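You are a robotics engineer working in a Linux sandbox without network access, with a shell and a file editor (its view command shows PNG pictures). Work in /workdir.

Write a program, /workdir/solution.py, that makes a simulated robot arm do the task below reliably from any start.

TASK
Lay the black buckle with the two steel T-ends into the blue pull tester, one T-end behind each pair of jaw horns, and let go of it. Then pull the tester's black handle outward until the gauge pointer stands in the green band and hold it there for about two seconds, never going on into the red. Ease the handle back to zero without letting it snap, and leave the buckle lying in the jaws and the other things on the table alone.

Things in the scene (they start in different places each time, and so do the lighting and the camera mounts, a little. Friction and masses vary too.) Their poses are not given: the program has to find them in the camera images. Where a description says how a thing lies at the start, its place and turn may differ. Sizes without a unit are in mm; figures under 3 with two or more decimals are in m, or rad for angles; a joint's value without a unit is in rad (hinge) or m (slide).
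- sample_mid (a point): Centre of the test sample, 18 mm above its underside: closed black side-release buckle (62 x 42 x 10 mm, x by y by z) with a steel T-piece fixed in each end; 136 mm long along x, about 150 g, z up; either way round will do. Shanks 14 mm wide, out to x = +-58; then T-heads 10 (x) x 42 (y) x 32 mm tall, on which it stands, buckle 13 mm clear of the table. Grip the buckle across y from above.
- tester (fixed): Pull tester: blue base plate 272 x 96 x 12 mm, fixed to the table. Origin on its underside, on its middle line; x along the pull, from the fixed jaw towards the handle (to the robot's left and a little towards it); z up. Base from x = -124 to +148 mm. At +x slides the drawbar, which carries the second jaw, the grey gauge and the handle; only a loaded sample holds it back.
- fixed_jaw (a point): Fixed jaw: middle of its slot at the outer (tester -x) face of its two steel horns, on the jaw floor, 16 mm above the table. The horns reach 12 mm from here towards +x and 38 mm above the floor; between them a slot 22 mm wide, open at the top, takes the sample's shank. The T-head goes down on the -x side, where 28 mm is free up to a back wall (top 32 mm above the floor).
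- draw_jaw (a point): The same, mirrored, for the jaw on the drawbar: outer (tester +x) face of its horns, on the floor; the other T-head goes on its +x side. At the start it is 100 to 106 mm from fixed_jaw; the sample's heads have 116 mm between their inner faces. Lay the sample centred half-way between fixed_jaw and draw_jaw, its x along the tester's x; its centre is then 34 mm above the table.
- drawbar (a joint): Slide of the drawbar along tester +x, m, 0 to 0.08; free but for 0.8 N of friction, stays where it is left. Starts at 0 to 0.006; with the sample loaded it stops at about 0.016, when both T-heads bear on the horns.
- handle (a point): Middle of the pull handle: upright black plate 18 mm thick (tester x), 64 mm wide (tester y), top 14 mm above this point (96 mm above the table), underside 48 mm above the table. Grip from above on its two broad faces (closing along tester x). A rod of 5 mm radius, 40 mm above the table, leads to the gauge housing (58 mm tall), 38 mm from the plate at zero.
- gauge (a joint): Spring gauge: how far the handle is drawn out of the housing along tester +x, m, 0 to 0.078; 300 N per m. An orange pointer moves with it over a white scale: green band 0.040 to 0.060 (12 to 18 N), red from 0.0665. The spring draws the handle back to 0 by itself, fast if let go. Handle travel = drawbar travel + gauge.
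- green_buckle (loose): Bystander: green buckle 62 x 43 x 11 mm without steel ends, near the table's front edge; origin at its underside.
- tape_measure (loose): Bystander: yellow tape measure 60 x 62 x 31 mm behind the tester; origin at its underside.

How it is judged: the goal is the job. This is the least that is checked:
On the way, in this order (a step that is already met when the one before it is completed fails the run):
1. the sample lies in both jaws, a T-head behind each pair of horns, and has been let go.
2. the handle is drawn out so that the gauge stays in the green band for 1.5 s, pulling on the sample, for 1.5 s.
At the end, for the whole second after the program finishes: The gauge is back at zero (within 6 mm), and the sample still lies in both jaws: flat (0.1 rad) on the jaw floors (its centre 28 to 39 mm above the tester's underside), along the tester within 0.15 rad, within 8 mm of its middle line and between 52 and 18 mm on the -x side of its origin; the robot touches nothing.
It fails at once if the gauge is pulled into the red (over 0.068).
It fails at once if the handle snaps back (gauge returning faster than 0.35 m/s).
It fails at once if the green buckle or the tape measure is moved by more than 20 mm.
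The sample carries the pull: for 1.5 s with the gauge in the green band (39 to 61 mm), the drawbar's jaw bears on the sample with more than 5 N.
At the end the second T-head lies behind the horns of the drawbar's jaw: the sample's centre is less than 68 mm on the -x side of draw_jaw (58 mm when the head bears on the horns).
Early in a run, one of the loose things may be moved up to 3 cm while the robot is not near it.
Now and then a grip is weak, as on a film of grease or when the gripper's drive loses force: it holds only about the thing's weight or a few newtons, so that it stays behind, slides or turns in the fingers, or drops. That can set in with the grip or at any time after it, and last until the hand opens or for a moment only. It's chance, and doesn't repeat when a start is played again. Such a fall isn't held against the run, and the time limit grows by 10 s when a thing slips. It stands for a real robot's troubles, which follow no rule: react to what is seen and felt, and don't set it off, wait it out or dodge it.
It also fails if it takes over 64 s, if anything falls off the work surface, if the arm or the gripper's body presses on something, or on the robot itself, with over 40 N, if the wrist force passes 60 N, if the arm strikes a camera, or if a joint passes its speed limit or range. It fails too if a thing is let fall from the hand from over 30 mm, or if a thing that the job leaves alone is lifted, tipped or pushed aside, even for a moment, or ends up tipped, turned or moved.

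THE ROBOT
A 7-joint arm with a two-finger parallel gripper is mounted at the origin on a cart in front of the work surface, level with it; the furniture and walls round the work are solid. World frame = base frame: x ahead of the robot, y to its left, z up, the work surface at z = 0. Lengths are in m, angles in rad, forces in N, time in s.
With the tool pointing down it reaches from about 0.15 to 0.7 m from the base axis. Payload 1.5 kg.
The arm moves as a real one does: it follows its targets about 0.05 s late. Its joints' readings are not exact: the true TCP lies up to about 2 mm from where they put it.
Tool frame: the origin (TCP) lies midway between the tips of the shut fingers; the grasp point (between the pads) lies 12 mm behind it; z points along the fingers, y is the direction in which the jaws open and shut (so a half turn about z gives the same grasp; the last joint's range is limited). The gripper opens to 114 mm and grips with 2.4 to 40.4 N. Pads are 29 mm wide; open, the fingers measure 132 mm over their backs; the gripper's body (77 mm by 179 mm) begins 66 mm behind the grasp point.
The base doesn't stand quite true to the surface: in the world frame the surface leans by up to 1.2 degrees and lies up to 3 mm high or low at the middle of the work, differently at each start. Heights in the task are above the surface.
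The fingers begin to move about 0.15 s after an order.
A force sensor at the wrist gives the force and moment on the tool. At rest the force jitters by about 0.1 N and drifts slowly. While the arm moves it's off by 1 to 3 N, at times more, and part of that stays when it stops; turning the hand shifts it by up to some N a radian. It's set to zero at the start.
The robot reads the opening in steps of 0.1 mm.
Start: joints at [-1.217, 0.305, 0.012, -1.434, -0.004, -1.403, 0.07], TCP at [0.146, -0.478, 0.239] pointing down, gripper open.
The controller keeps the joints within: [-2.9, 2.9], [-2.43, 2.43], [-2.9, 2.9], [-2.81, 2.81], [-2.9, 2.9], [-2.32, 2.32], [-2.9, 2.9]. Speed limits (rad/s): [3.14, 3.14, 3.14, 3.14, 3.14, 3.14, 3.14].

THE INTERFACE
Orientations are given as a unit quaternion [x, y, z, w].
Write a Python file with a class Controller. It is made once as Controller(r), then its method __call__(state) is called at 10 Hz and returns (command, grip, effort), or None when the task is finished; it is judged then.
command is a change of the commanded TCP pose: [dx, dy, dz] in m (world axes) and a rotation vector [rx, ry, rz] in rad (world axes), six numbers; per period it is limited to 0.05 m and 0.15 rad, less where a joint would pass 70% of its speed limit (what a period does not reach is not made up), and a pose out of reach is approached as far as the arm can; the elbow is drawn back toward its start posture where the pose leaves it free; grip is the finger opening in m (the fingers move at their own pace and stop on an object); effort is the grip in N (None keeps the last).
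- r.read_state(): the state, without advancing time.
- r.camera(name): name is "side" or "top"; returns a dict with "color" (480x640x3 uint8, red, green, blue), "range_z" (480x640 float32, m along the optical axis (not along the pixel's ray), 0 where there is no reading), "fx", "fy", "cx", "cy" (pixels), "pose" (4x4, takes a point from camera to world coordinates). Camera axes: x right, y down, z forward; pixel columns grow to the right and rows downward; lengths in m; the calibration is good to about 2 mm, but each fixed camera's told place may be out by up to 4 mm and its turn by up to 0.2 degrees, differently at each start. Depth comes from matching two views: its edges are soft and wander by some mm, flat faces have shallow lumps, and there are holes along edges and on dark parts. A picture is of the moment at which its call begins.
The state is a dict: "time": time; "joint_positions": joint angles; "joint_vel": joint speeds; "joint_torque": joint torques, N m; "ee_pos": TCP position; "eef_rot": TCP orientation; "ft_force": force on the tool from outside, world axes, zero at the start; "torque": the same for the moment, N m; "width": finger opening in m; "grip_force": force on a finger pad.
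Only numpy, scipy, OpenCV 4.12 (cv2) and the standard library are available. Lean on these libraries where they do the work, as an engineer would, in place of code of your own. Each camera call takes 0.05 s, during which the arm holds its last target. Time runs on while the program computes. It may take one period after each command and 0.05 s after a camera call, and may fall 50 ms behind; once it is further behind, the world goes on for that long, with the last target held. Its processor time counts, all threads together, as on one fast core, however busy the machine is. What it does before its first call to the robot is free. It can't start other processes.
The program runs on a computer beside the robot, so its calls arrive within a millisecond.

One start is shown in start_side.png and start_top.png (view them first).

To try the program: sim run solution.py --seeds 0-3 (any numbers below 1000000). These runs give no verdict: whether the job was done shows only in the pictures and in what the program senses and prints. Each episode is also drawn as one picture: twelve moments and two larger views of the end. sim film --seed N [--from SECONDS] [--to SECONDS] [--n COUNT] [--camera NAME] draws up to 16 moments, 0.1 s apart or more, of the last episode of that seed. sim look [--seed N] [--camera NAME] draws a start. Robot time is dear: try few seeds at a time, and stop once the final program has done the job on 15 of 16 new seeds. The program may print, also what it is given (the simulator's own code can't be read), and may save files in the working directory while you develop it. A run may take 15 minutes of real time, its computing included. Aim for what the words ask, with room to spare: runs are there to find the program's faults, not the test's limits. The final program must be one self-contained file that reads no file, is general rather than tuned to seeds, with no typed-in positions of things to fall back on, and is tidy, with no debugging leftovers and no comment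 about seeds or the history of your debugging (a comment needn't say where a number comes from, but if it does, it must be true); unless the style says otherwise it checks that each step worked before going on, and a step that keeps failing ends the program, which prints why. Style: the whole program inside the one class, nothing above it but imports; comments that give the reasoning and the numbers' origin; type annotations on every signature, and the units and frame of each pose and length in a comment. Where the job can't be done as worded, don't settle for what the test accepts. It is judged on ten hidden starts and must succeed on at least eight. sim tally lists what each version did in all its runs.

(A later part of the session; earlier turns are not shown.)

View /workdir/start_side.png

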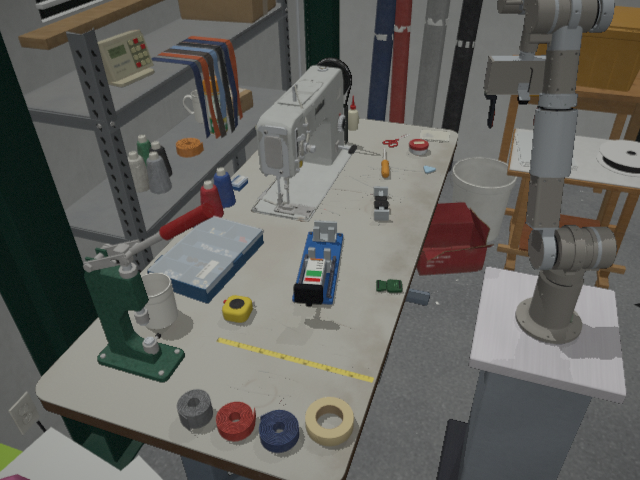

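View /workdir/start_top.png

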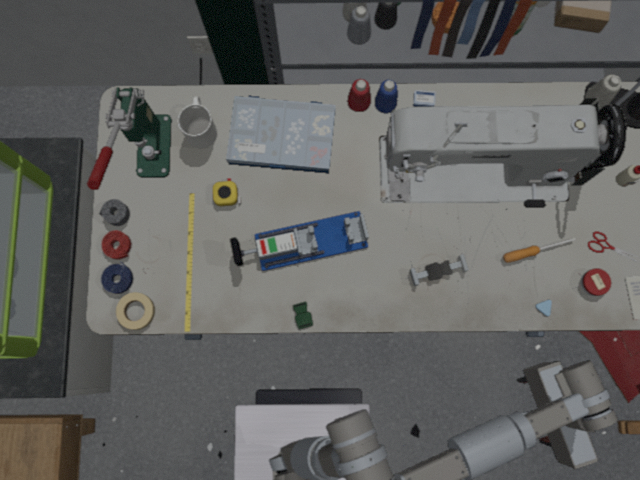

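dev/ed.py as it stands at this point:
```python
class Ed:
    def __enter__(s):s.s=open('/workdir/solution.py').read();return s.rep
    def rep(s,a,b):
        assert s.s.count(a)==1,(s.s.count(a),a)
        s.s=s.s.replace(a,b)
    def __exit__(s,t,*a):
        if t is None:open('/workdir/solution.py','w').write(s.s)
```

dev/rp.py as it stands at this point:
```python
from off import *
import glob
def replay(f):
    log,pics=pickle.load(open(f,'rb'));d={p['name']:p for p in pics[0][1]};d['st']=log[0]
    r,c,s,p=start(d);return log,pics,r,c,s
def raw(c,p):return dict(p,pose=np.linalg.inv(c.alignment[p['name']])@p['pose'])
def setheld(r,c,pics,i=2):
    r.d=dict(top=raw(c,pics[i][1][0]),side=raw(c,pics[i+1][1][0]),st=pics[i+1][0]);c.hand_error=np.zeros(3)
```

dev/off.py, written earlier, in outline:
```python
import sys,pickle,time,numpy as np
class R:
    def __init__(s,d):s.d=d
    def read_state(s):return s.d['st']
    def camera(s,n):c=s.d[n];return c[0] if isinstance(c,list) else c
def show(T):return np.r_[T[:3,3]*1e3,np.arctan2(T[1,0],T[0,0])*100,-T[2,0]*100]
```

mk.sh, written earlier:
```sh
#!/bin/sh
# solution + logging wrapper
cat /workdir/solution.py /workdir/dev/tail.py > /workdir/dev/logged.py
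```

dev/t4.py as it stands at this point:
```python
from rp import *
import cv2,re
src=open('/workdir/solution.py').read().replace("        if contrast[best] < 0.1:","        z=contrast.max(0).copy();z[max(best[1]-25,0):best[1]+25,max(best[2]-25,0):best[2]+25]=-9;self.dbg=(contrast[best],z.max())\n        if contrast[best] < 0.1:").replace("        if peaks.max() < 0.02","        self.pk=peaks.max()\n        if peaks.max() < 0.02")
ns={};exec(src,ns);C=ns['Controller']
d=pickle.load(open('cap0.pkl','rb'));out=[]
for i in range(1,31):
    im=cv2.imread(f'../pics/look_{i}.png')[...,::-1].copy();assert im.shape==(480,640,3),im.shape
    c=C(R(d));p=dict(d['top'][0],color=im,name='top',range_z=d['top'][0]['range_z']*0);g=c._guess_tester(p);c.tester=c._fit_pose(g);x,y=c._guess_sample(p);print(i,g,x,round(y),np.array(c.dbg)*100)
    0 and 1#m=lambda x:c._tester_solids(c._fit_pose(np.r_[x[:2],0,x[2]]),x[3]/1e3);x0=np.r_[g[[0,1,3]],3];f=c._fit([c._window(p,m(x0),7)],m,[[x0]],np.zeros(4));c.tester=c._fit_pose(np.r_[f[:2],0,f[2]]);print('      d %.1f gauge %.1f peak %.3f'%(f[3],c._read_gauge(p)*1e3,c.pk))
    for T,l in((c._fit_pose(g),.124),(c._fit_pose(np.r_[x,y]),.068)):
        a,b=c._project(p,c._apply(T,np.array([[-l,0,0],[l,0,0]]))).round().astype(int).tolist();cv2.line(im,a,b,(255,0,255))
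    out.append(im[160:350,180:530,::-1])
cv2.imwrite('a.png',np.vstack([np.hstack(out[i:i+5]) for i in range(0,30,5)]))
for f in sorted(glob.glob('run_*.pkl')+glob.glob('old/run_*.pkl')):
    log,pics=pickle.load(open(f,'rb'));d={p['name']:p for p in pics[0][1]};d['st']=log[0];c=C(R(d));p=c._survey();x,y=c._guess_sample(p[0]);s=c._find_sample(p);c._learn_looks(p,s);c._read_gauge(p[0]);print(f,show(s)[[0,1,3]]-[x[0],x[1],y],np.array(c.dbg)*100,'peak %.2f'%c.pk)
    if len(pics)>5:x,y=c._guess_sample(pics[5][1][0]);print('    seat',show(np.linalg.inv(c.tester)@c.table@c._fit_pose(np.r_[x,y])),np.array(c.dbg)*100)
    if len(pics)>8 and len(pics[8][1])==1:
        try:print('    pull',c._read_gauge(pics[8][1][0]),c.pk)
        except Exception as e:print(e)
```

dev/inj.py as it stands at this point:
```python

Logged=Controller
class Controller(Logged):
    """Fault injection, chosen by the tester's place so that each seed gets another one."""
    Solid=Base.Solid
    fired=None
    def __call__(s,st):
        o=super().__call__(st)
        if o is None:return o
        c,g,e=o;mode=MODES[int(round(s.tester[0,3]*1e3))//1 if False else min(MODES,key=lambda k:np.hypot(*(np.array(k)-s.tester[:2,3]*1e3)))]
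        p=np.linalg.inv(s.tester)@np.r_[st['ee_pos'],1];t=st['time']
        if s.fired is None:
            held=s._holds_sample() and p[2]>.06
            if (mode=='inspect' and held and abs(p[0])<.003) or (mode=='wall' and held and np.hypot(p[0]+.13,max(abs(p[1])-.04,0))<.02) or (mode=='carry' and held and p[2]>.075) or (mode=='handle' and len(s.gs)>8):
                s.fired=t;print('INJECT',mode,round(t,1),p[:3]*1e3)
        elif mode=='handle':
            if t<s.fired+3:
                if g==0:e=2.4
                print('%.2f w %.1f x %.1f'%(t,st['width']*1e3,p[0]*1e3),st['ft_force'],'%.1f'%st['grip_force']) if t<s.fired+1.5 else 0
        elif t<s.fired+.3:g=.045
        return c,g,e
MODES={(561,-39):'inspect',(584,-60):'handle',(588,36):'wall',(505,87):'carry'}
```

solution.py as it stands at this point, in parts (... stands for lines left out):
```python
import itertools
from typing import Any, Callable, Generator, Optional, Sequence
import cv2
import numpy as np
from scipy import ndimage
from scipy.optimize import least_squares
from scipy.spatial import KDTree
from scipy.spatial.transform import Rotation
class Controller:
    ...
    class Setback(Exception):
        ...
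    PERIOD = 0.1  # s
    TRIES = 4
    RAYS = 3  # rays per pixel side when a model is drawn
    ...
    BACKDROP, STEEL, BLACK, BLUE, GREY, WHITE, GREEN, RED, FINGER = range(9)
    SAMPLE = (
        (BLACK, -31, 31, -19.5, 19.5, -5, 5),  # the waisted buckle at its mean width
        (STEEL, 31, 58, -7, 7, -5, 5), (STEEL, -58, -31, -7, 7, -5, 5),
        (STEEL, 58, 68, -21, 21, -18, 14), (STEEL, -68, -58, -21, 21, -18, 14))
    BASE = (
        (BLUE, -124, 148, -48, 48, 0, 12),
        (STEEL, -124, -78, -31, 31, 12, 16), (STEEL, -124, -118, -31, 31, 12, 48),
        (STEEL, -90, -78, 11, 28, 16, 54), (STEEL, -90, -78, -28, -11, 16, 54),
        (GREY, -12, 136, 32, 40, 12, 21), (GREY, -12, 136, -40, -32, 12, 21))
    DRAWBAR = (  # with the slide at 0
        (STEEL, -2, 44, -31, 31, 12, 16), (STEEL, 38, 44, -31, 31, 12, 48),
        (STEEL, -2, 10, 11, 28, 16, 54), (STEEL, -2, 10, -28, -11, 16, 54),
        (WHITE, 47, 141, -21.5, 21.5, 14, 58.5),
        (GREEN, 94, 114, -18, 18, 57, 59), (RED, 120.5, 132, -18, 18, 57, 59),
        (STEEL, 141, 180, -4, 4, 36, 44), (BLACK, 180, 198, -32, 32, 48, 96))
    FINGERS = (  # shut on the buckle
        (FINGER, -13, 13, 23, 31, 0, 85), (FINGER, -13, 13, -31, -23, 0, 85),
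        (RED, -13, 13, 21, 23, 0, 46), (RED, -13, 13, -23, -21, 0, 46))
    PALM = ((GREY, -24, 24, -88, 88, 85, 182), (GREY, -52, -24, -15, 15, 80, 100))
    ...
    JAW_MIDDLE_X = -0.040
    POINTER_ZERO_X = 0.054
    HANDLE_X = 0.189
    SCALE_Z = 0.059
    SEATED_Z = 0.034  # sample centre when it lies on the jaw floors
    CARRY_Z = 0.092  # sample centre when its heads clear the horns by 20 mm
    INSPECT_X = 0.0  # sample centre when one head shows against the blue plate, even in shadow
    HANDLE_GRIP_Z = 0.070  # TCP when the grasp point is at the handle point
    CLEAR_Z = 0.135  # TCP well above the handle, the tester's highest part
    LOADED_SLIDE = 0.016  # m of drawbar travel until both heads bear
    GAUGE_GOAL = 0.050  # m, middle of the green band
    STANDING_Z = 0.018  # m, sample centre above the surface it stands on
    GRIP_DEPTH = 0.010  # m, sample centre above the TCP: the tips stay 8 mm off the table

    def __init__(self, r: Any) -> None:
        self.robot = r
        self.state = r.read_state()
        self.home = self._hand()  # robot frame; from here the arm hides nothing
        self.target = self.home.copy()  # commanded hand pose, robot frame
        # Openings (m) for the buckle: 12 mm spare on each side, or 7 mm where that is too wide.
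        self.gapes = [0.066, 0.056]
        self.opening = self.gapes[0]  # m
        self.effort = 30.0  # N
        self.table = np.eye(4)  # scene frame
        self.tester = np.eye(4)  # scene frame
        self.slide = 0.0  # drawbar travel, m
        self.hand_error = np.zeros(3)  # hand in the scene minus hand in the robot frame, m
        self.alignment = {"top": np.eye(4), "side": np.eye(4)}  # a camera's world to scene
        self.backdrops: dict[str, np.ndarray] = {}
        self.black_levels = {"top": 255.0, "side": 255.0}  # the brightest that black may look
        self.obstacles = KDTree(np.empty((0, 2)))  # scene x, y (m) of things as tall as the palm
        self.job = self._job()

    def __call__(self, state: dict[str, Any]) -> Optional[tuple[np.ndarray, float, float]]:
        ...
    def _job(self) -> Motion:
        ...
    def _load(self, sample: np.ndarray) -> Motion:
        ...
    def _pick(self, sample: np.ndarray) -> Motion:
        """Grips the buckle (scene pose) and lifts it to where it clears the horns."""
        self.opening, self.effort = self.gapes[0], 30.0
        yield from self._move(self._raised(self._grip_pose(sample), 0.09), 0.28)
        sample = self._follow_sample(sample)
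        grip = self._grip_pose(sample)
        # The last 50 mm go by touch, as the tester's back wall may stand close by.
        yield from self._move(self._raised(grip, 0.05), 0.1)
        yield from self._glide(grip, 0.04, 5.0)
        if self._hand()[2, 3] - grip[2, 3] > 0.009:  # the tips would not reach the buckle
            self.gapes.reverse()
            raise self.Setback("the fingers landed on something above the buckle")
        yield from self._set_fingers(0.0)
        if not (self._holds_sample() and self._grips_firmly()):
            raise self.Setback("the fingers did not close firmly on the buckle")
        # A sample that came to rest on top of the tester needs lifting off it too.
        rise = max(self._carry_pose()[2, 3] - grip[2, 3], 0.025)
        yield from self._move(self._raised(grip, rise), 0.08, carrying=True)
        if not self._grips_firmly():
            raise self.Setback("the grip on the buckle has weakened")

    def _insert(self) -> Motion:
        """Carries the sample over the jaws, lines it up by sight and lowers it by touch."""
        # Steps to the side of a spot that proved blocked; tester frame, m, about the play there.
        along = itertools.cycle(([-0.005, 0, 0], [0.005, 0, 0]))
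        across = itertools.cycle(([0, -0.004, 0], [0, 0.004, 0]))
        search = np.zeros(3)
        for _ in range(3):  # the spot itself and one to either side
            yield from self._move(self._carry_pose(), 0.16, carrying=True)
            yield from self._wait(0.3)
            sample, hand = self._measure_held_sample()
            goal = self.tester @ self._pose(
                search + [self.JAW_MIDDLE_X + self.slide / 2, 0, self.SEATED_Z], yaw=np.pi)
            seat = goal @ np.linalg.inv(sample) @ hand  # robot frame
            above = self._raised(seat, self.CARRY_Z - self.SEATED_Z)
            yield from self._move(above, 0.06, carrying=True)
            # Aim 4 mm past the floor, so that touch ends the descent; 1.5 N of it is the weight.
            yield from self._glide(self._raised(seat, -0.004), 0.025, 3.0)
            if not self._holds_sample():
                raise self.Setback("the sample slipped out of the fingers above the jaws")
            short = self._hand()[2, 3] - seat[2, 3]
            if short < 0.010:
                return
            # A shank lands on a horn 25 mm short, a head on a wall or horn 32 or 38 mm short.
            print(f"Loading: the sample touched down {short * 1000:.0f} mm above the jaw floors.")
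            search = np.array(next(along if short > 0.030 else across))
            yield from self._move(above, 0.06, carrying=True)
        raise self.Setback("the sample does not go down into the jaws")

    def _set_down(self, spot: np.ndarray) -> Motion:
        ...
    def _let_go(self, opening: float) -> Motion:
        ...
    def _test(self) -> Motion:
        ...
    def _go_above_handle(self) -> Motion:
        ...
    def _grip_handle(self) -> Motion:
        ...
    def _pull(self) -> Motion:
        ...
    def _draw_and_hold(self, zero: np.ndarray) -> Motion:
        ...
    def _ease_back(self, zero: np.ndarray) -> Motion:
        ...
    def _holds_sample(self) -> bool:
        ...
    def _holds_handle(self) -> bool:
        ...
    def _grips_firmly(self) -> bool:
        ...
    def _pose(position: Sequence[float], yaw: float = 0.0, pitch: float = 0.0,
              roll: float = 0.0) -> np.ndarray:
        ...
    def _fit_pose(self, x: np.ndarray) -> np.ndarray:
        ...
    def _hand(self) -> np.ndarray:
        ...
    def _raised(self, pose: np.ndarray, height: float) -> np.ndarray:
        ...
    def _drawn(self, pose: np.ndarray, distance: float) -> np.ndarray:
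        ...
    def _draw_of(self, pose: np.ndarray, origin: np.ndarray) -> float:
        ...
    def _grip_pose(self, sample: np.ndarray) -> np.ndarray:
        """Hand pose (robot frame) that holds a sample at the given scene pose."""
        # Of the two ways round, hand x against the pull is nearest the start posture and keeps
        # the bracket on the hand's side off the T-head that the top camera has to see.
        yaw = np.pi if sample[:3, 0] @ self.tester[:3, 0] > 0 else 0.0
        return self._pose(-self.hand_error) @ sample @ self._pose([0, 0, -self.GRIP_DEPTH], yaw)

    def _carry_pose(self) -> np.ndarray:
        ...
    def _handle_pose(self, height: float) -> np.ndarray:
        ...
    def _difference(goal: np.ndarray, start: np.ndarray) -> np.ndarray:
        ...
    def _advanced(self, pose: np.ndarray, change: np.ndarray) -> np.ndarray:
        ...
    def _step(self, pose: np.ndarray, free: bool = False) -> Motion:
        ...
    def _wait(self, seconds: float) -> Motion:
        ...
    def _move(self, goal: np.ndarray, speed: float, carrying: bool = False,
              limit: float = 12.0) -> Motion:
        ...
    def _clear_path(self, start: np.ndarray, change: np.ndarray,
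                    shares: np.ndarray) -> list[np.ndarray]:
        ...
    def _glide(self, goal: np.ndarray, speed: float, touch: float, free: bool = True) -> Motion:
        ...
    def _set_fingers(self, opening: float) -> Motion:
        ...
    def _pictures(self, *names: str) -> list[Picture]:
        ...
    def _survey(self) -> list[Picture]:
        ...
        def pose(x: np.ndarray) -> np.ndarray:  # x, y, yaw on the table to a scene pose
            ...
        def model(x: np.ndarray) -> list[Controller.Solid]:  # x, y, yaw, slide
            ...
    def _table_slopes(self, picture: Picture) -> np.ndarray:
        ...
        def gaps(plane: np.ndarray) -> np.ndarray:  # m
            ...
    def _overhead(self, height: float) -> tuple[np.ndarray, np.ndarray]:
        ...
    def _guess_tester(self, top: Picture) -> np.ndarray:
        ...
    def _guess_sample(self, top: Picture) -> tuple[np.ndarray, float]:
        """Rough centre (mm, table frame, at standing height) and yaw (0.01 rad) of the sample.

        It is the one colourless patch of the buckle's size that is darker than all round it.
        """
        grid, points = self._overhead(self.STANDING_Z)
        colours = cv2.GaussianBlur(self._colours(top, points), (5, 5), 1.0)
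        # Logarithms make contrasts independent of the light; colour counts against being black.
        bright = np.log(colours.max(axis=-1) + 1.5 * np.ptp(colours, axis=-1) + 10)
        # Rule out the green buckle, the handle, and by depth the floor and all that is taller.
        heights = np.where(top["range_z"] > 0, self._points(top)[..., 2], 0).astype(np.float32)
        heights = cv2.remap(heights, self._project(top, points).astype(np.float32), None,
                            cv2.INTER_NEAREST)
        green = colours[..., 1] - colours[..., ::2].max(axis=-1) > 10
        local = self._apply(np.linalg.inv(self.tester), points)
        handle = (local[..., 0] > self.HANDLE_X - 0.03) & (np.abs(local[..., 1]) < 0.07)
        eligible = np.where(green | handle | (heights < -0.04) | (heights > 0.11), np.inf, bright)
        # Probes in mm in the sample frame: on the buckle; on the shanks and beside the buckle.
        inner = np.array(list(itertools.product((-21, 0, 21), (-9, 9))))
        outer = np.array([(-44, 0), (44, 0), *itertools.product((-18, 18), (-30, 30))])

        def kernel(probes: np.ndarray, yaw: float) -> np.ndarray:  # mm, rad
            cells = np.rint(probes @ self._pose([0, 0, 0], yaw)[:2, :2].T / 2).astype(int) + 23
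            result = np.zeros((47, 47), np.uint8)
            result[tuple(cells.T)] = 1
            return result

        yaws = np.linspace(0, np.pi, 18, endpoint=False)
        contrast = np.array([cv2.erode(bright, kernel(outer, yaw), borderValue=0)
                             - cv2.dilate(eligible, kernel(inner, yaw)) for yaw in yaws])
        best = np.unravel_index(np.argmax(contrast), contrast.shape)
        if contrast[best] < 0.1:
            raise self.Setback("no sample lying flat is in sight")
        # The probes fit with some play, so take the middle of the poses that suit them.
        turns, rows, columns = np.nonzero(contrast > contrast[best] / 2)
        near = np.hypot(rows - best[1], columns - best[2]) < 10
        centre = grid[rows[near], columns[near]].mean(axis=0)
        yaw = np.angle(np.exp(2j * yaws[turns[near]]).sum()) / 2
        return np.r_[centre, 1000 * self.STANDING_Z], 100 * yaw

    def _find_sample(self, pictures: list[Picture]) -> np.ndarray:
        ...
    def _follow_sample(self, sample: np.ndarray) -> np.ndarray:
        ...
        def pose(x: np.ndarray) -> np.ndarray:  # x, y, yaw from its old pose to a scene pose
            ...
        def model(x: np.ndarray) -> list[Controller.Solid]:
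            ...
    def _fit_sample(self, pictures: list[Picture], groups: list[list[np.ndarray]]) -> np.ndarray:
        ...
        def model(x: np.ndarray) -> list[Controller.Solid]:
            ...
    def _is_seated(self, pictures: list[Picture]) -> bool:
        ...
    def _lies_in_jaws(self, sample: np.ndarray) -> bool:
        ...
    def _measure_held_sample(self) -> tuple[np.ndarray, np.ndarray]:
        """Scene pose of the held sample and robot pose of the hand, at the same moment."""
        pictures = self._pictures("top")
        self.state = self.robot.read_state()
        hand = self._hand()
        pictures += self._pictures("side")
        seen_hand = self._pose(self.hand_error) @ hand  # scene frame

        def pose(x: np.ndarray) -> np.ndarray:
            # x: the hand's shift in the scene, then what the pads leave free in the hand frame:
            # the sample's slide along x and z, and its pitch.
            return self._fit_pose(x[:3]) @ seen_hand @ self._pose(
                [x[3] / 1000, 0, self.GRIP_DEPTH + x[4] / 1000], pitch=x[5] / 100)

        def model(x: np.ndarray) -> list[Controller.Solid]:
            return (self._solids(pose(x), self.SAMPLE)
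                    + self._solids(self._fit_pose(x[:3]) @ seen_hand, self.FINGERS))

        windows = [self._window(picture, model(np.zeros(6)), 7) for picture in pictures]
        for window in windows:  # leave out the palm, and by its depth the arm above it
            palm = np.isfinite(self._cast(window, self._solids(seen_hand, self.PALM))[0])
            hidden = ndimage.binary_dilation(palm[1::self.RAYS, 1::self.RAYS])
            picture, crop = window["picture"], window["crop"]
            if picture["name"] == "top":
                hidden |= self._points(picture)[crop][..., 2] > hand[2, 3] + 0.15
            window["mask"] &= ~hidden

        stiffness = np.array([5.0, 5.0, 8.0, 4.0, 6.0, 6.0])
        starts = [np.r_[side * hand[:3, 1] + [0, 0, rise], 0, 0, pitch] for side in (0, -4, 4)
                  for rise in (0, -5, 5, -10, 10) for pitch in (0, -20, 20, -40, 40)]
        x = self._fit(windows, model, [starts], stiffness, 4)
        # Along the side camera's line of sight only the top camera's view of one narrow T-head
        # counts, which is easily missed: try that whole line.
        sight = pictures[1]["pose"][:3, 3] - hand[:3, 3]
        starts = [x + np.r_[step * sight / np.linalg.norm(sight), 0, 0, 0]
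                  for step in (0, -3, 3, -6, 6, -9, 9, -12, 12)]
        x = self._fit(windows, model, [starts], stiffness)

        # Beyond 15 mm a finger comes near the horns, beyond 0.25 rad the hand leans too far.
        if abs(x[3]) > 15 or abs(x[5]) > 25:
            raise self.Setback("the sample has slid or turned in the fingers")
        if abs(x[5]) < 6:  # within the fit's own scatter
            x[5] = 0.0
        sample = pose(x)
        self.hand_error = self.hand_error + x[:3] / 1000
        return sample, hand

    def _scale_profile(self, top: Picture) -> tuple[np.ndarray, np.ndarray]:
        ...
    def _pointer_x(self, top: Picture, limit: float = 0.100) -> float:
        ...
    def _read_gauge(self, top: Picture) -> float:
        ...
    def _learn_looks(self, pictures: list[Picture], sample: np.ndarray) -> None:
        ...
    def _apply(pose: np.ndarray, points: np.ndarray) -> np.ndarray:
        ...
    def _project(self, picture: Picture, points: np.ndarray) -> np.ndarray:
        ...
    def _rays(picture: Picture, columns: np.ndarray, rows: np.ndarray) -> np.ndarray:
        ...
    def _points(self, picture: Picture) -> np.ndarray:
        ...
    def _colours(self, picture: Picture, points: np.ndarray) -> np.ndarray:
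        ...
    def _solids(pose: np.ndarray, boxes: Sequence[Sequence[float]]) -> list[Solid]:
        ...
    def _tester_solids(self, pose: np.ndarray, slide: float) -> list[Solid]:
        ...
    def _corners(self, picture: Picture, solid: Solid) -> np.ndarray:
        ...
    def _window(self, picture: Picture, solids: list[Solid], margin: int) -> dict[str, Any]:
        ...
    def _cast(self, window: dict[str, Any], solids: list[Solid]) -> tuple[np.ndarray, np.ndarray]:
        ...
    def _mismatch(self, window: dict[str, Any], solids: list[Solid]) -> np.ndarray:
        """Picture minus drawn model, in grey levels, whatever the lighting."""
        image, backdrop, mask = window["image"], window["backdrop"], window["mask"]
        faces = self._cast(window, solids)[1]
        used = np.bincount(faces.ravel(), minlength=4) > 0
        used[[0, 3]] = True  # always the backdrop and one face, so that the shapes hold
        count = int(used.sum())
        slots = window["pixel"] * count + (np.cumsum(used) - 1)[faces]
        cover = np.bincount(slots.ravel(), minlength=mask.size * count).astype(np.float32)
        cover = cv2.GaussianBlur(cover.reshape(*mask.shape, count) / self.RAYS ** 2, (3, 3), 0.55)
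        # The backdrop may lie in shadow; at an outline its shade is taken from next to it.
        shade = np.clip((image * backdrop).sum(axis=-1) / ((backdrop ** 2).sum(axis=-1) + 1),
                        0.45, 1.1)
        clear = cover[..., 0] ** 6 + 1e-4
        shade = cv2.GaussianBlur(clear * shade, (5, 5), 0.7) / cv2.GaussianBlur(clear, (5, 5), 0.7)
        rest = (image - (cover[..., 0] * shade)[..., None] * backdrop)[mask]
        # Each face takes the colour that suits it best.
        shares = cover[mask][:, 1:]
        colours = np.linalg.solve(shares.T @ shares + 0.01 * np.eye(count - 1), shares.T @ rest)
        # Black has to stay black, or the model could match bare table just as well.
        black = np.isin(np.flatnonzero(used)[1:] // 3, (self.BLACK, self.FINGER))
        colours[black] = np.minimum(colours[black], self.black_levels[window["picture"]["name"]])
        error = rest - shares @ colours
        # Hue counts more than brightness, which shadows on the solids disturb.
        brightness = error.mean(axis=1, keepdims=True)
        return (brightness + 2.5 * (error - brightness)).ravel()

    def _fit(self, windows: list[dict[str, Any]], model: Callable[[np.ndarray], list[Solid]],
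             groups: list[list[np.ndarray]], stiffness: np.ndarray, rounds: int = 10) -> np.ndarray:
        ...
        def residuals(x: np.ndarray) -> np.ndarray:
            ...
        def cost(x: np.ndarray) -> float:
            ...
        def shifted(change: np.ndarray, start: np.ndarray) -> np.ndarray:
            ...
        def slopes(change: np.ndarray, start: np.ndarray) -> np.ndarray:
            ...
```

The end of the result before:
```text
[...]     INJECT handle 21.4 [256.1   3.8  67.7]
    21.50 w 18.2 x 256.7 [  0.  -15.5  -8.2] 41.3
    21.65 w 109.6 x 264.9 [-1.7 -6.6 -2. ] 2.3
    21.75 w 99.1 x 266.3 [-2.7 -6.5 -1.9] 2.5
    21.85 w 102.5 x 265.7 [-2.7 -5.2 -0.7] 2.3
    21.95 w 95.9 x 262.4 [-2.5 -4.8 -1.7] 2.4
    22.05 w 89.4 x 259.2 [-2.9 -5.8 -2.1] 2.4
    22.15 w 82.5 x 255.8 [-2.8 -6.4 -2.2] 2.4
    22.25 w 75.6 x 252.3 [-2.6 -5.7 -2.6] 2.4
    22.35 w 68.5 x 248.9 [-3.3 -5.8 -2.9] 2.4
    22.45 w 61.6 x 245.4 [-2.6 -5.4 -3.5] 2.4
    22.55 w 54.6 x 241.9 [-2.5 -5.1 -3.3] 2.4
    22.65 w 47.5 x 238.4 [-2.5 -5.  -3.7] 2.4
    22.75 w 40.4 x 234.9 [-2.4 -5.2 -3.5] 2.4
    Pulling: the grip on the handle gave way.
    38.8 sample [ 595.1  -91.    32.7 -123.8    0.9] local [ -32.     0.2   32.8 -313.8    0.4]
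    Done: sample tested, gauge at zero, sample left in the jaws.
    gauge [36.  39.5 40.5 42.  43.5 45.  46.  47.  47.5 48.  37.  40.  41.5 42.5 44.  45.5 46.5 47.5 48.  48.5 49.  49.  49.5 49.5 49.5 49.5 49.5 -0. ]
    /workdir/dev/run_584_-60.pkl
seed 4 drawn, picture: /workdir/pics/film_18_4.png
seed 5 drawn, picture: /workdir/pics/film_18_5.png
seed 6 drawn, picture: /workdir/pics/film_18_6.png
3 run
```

```bash
cd /workdir/dev; python3 - <<'E'
from ed import Ed
with Ed() as rep:
    rep('''        # Openings (m) for the buckle: 12 mm spare on each side, or 7 mm where that is too wide.
        self.gapes = [0.066, 0.056]
        self.opening = self.gapes[0]  # m
''','''        self.opening = self.state["width"]  # m
''')
    rep('''        self.table = np.eye(4)  # scene frame
''','''        self.hold = np.zeros(3)  # where the sample's centre is meant to be, m, hand frame
        self.table = np.eye(4)  # scene frame
''')
    rep('''    GRIP_DEPTH = 0.010  # m, sample centre above the TCP: the tips stay 8 mm off the table
''','')
    rep('''        self.opening, self.effort = self.gapes[0], 30.0
''','''        self.effort = 30.0  # N; twenty times the sample's weight
        self._choose_grip(sample)
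''')
    rep('''        sample = self._follow_sample(sample)
''','''        sample = self._follow_sample(sample)
        self._choose_grip(sample)
''')
    rep('''        if self._hand()[2, 3] - grip[2, 3] > 0.009:  # the tips would not reach the buckle
            self.gapes.reverse()
''','''        if self._hand()[2, 3] - grip[2, 3] > self.hold[2]:  # the tips are not down at the buckle
''')
    rep('''        # A sample that came to rest on top of the tester needs lifting off it too.
        rise = max(self._carry_pose()[2, 3] - grip[2, 3], 0.025)
''','''        # A sample that came to rest aslant on the tester must rise until its lower end is clear.
        rise = max(self._carry_pose()[2, 3] - grip[2, 3] + 0.068 * abs(sample[2, 0]), 0.02)
''')
    rep('''    def _insert(self)''','''    def _choose_grip(self, sample: np.ndarray) -> None:
        """Sets the opening and hold for a sample (scene pose) that keep clear of the tester."""
        # Lengths in m, the preferred first. The openings leave 12 or 7 mm on each side of the
        # buckle; a depth of 10 mm keeps the tips 8 mm off the table.
        options = list(itertools.product(
            (0.010, 0.005), (0.0, -0.006, 0.006, -0.012, 0.012), (0.066, 0.056)))
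        solids = self._tester_solids(self.tester, self.slide)
        clashes = []
        for depth, shift, opening in options:
            self.hold = np.array([shift, 0, depth])
            # What the fingers sweep as they come down and shut, hand frame, m, with 2 mm spare.
            across = np.linspace(0.021, opening / 2 + 0.012, 6)
            swept = np.array(list(itertools.product(
                np.linspace(-0.0165, 0.0165, 7), np.r_[across, -across], (-0.002, 0.01, 0.03))))
            swept = self._apply(self._grip_pose(sample), swept) + self.hand_error
            inside = 0
            for pose, low, high, _ in solids:
                local = self._apply(np.linalg.inv(pose), swept)
                inside += np.all((local > low) & (local < high), axis=1).sum()
            clashes.append(inside)
        depth, shift, self.opening = options[int(np.argmin(clashes))]
        self.hold = np.array([shift, 0, depth])

    def _insert(self)''')
    rep('''        return self._pose(-self.hand_error) @ sample @ self._pose([0, 0, -self.GRIP_DEPTH], yaw)''','''        return (self._pose(-self.hand_error) @ sample @ self._pose([0, 0, 0], yaw)
                @ self._pose(-self.hold))''')
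    rep("[x[3] / 1000, 0, self.GRIP_DEPTH + x[4] / 1000], pitch","self.hold + [x[3] / 1000, 0, x[4] / 1000], pitch")
    rep('''        # Beyond 15 mm a finger comes near the horns, beyond 0.25 rad the hand leans too far.
        if abs(x[3]) > 15 or''','''        # Beyond 20 mm a finger comes near the horns, beyond 0.25 rad the hand leans too far.
        if abs(1000 * self.hold[0] + x[3]) > 20 or''')
E
python3 - <<'E'
s=open('t4.py').read()
s=s.replace("self.dbg=(contrast[best],z.max())","self.dbg=(contrast[best],z.max(),*(grid[np.unravel_index(z.argmax(),z.shape)]/100))").split("for f in sorted")[0]
open('t5.py','w').write(s)
s=open('inj.py').read().replace("np.hypot(p[0]+.13,max(abs(p[1])-.04,0))<.02","p[0]>-.12");open('inj.py','w').write(s)
E
OMP_NUM_THREADS=1 python3 t5.py | sed 's/.*\[/[/' | paste - - -
sh mk.sh; cat logged.py inj.py > injected.py; cd ..; sim run dev/injected.py --seeds 4-5;  sim run dev/injected.py --seeds 2
```

```text
[ 64.7  27.7 552.  472. ]	[113.8  45.6 502.  156. ]	[ 82.8  35.2 528.   84. ]
[ 114.5   40.6  704.  -234. ]	[110.7  21.7 606.  438. ]	[115.9  45.2 600.  436. ]
[ 94.1  39.  480.  144. ]	[111.6  49.  476.  182. ]	[ 110.3   31.5  724.  -270. ]
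[114.8  37.7 420.   50. ]	[108.3  49.4 500.  190. ]	[ 89.1  31.4 408.  104. ]
[105.7  51.4 434.  162. ]	[ 95.7  35.8 632.  448. ]	[113.7  46.4 612.  444. ]
[113.3  41.4 500.  -58. ]	[  47.5   45.   486.  -354. ]	[ 79.7  32.1 418.  -54. ]
[117.3  33.4 546.   52. ]	[105.9  32.9 586.  468. ]	[116.7  34.1 610.  472. ]
[ 82.3  28.2 466.  100. ]	[ 72.4  36.7 604.  470. ]	[ 85.4  37.8 500.  130. ]
[114.4  37.7 436.   40. ]	[ 74.9  42.6 630.  432. ]	[114.5  33.8 498.  238. ]
[ 93.3  27.7 616.  442. ]	[109.2  34.9 536.   36. ]	[109.4  37.7 410.   48. ]
seed 4: ran (49.75 s, 3.9 s of it while the program computed)
  peaks (forces smoothed over 0.04 s; joint_speed as a share of its limit): {'wrist_N': 17.53, 'joint_speed': 0.57}
  printed:
    0.7 tester [588.9  36.2  -0.  178.4  -0.1] d 5.6
    0.9 sample [ 497.3 -327.8   19.3   98.7    0.7] local [-336.5  166.5   18.   -79.7   -0. ]
    Loading: the sample slipped out of the fingers.
    8.6 sample [ 490.1 -323.9   19.4   99.     0.7] local [-331.2  172.8   18.   -79.3   -0. ]
    INJECT wall 14.9 [-112.7   60.    82.2]
    Loading: the sample slipped out of the fingers.
    19.6 sample [ 470.5  -25.    19.4 -136.7    0.1] local [-34.9 128.8  18.  313.3   0. ]
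    27.0 held [ -0.4   2.3  88.8 314.1  -0. ] aim -37.2 err [-0.9 -0.5 -1.3] inhand [-0.7  0.   8.4 -0.  -0. ] w 42.3
    34.6 sample [ 596.4   -1.    31.5 -136.     1.7] local [-38.    0.8  31.5 314.    1.5]
    48.5 sample [ 595.1    5.3   31.7 -135.9    2.1] local [-31.5   0.8  31.8 314.1   1.9]
    Done: sample tested, gauge at zero, sample left in the jaws.
    gauge [36.5 40.  41.5 42.5 43.5 44.5 45.5 46.5 47.5 48.  48.5 49.  49.  49.  49.5 49.5 49.5 -0. ]
    /workdir/dev/run_588_36.pkl
seed 5: ran (42.88 s, 5.33 s of it while the program computed)
  peaks (forces smoothed over 0.04 s; joint_speed as a share of its limit): {'wrist_N': 18.76, 'joint_speed': 0.49}
  printed:
    0.6 tester [561.5 -39.1   0.  186.4  -1.8] d 1.7
    0.8 sample [ 389.4 -235.2   14.7  125.    -1.7] local [-137.6  221.4   18.   -61.5    0. ]
    INJECT inspect 7.3 [-0.2  1.  82.1]
    8.2 held [ -0.5   1.1  85.3 314.1  -0.2] aim -39.2 err [-0.2 -0.3  1.2] inhand [-0.4 -0.   1.3  0.   0. ] w 44.6
    Loading: the sample slipped out of the fingers.
    13.4 sample [ 564.4  -50.    54.2 -127.7   40.7] local [-10.2   0.1  54.3 314.   39.1]
    20.2 held [   0.5   -0.3   92.  -314.     0.4] aim -39.2 err [-0.3 -0.8  2.7] inhand [-11.7  -0.    7.2   0.   -0. ] w 41.9
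    28.1 sample [ 572.6  -76.1   32.2 -127.3    2.1] local [ -38.    -0.1   32.8 -313.7    0.4]
    41.6 sample [ 571.   -70.8   32.6 -127.1    2.6] local [ -32.5   -0.    33.2 -313.5    0.9]
    Done: sample tested, gauge at zero, sample left in the jaws.
    gauge [37.5 40.5 41.  42.5 44.  45.  46.  47.  47.5 48.  48.5 49.  49.5 49.5 49.5 49.5 50.  -0. ]
    /workdir/dev/run_561_-39.pkl
seed 4 drawn, picture: /workdir/pics/film_20_4.png
seed 5 drawn, picture: /workdir/pics/film_20_5.png
2 run
seed 2: ran (40.44 s, 3.69 s of it while the program computed)
  peaks (forces smoothed over 0.04 s; joint_speed as a share of its limit): {'wrist_N': 17.1, 'joint_speed': 0.36}
  printed:
    0.7 tester [505.6  87.3   0.1 178.8  -1.6] d 5.5
    0.9 sample [ 507.4 -191.8   13.2  -48.6    0.4] local [-272.7   58.3   18.  -227.4    0. ]
    moved [14.6 13.   0.3 -0.8  0. ]
    INJECT carry 5.9 [-262.9   41.7   75.1]
    Loading: the sample slipped out of the fingers.
    10.1 sample [ 528.5 -190.    13.3  -51.1    0.5] local [-275.5   37.3   18.  -229.9    0. ]
    18.1 held [   4.8   -5.5   98.8 -314.1   -7.8] aim -37.3 err [5.1 4.2 1. ] inhand [-2.1  0.  14.9  0.  -7.8] w 42.4
    25.4 sample [ 512.9   52.9   32.9 -135.5    2.4] local [-34.6   0.1  33.4 314.    0.8]
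    39.1 sample [ 512.5   56.2   33.5 -134.9    2.8] local [ -31.4   -0.3   33.9 -313.7    1.2]
    Done: sample tested, gauge at zero, sample left in the jaws.
    gauge [36.  39.  41.5 42.  43.  45.  46.  46.5 47.5 48.  48.5 48.5 49.  49.5 49.5 50.  49.5 50.  -0. ]
    /workdir/dev/run_505_87.pkl
seed 2 drawn, picture: /workdir/pics/film_21_2.png
1 run
```

```bash
cd /workdir/dev; python3 - <<'E'
from ed import Ed
with Ed() as rep:
    rep('''        # Logarithms make contrasts independent of the light; colour counts against being black.
        bright = np.log(colours.max(axis=-1) + 1.5 * np.ptp(colours, axis=-1) + 10)
        # Rule out the green buckle, the handle, and by depth the floor and all that is taller.
''','''        # Logarithms make contrasts independent of the light. Colour counts against being black,
        # and against being steel.
        bright = np.log(colours.max(axis=-1) + np.ptp(colours, axis=-1) + 10)
        steely = np.log(colours.min(axis=-1) + 10)
        # Rule out the green buckle, gauge and handle, and by depth the floor and tall things.
''')
    rep('''        handle = (local[..., 0] > self.HANDLE_X - 0.03) & (np.abs(local[..., 1]) < 0.07)
        eligible = np.where(green | handle |''','''        gauge = (local[..., 0] > 0.07) & (np.abs(local[..., 1]) < 0.06)
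        eligible = np.where(green | gauge |''')
    rep('''        # Probes in mm in the sample frame: on the buckle; on the shanks and beside the buckle.
        inner = np.array(list(itertools.product((-21, 0, 21), (-9, 9))))
        outer = np.array([(-44, 0), (44, 0), *itertools.product((-18, 18), (-30, 30))])
''','''        # Probes, mm in the sample frame.
        buckle = np.array(list(itertools.product((-21, 0, 21), (-9, 9))))
        flanks = np.array(list(itertools.product((-18, 18), (-30, 30))))
        shanks = np.array([(-44, 0), (44, 0)])
''')
    rep('''        contrast = np.array([cv2.erode(bright, kernel(outer, yaw), borderValue=0)
                             - cv2.dilate(eligible, kernel(inner, yaw)) for yaw in yaws])''','''        contrast = np.array([np.minimum(cv2.erode(bright, kernel(flanks, yaw), borderValue=0),
                                        cv2.erode(steely, kernel(shanks, yaw), borderValue=0))
                             - cv2.dilate(eligible, kernel(buckle, yaw)) for yaw in yaws])''')
E
OMP_NUM_THREADS=1 python3 t5.py | sed 's/^\([0-9]*\) \[[^]]*\]/\1/' | paste - -
cat > t6.py <<'E'
from rp import *
import cv2
src=open('/workdir/solution.py').read().replace("        # Beyond 20 mm a finger","        self.dbg=(windows,model,x,stiffness)\n        # Beyond 20 mm a finger").replace("        error = rest - shares @ colours\n","        error = rest - shares @ colours\n        window['err']=error\n")
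ns={};exec(src,ns);import off;off.Controller=ns['Controller']
out=[]
for f in sys.argv[1:]:
    log,pics,r,c,s=replay(f);I=np.linalg.inv(c.tester)
    i=next(i for i in range(len(pics)) if [p['name'] for p in pics[i][1]]==['top'] and pics[i][0]['width']>.04 and pics[i][0]['grip_force']>10)
    setheld(r,c,pics,i);c.hold=np.array([0,0,.01]);S,H=c._measure_held_sample();W,m,x,st=c.dbg;print(show(I@S),x)
    k=st.copy();k[5]=300;x0=c._fit(W,m,[[np.r_[x[:3]+t*np.array([0,1,.8]),0,0,0] for t in(-6,-3,0,3,6)]],k);print('  rigid',x0)
    for xx in(x,x0):
        row=[];cs=[]
        for w in W:
            e=c._mismatch(w,m(xx));cs.append(int(np.sum(e**2/np.sqrt(1+(e/8)**2))));a=w['image'].copy();b=np.zeros_like(a);b[w['mask']]=a[w['mask']]-w['err'];d=np.zeros_like(a);d[w['mask']]=abs(w['err'])*3
            a=cv2.resize(np.hstack([a,b,d]).clip(0,255).astype('u1')[...,::-1],None,fx=5,fy=5,interpolation=0);row.append(np.pad(a,((0,420-a.shape[0]),(0,0),(0,0))))
        print('   cost',cs);out.append(np.hstack(row))
w=max(a.shape[1] for a in out);cv2.imwrite('a.png',np.vstack([np.pad(a,((0,0),(0,w-a.shape[1]),(0,0))) for a in out[:4]]))
E
ls run_*; OMP_NUM_THREADS=1 python3 t6.py run_505_87.pkl run_584_-60.pkl run_588_36.pkl
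```

View /workdir/dev/a.png

```text
1 [ 509.4 -313.6   18. ] 3 [ 63.3  17.9 550.  472. ]	2 [ 396.6 -357.2   18. ] -48 [ 111.4   37.8  704.  -242. ]
3 [ 413.  -314.3   18. ] -110 [ 80.3  21.7 594.  428. ]	4 [ 374.8 -261.5   18. ] 105 [ 113.1   37.6  704.  -234. ]
5 [ 407.1 -256.5   18. ] -130 [108.5  18.3 608.  444. ]	6 [ 495.3 -290.1   18. ] 102 [112.7  42.8 600.  436. ]
7 [ 440.8 -355.    18. ] 152 [  90.5   12.2  700.  -236. ]	8 [ 511.7 -279.    18. ] -119 [ 108.5   30.7  720.  -250. ]
9 [ 405.6 -315.    18. ] 3 [ 106.6   26.1  724.  -270. ]	10 [ 362.1 -317.6   18. ] 4 [112.5  28.4 586.  450. ]
11 [ 497.4 -278.1   18. ] 83 [ 99.3  23.  520.  110. ]	12 [ 491.2 -292.2   18. ] -86 [ 86.9  12.4 584.  440. ]
13 [ 443.4 -297.1   18. ] 100 [103.6  22.5 582.  424. ]	14 [ 397.9 -138.    18. ] -46 [ 94.3  35.3 632.  448. ]
15 [ 405.7 -355.8   18. ] 152 [114.   41.5 612.  444. ]	16 [ 384.7 -269.6   18. ] 9 [ 105.8   34.9  714.  -256. ]
17 [ 481.6 -356.6   18. ] 46 [ 47.1  22.1 610.  478. ]	18 [ 377. -294.   18.] -23 [ 77.2  20.3 624.  436. ]
19 [ 478.3 -409.7   18. ] -64 [109.5  28.5 604.  452. ]	20 [ 393.5 -314.8   18. ] 83 [104.5  32.9 586.  468. ]
21 [ 404.3 -308.2   18. ] -56 [114.7  34.3 610.  472. ]	22 [ 449.2 -195.5   18. ] -119 [  74.    17.2  726.  -212. ]
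23 [ 530.3 -339.5   18. ] 16 [ 65.8  34.4 604.  470. ]	24 [ 442.8 -256.3   18. ] -83 [ 82.6  15.8 632.   50. ]
25 [ 376.8 -293.2   18. ] 12 [111.8  33.6 624.  426. ]	26 [ 413.  -411.3   18. ] 74 [ 74.7  34.3 630.  430. ]
27 [ 523.1 -255.4   18. ] -147 [113.4  26.6 610.  470. ]	28 [ 482.9 -241.8   18. ] 12 [ 92.5  26.9 616.  442. ]
29 [ 556.6 -291.    18. ] -90 [ 105.    31.3  340.  -430. ]	30 [ 492.3 -179.4   18. ] 26 [ 109.    30.1  708.  -250. ]
run_505_87.pkl
run_561_-39.pkl
run_584_-60.pkl
run_588_36.pkl
[505.6  87.2   0.  178.8  -1.6] 5.6 [-0.  -0.1 -0.  -0.  -0. ] [ 507.5 -191.9   13.2  -48.5    0.4] t 2.48 0.91 gauge -0.5
Traceback (most recent call last):
  File "/workdir/dev/t6.py", line 8, in <module>
    i=next(i for i in range(len(pics)) if [p['name'] for p in pics[i][1]]==['top'] and pics[i][0]['width']>.04 and pics[i][0]['grip_force']>10)
StopIteration
```

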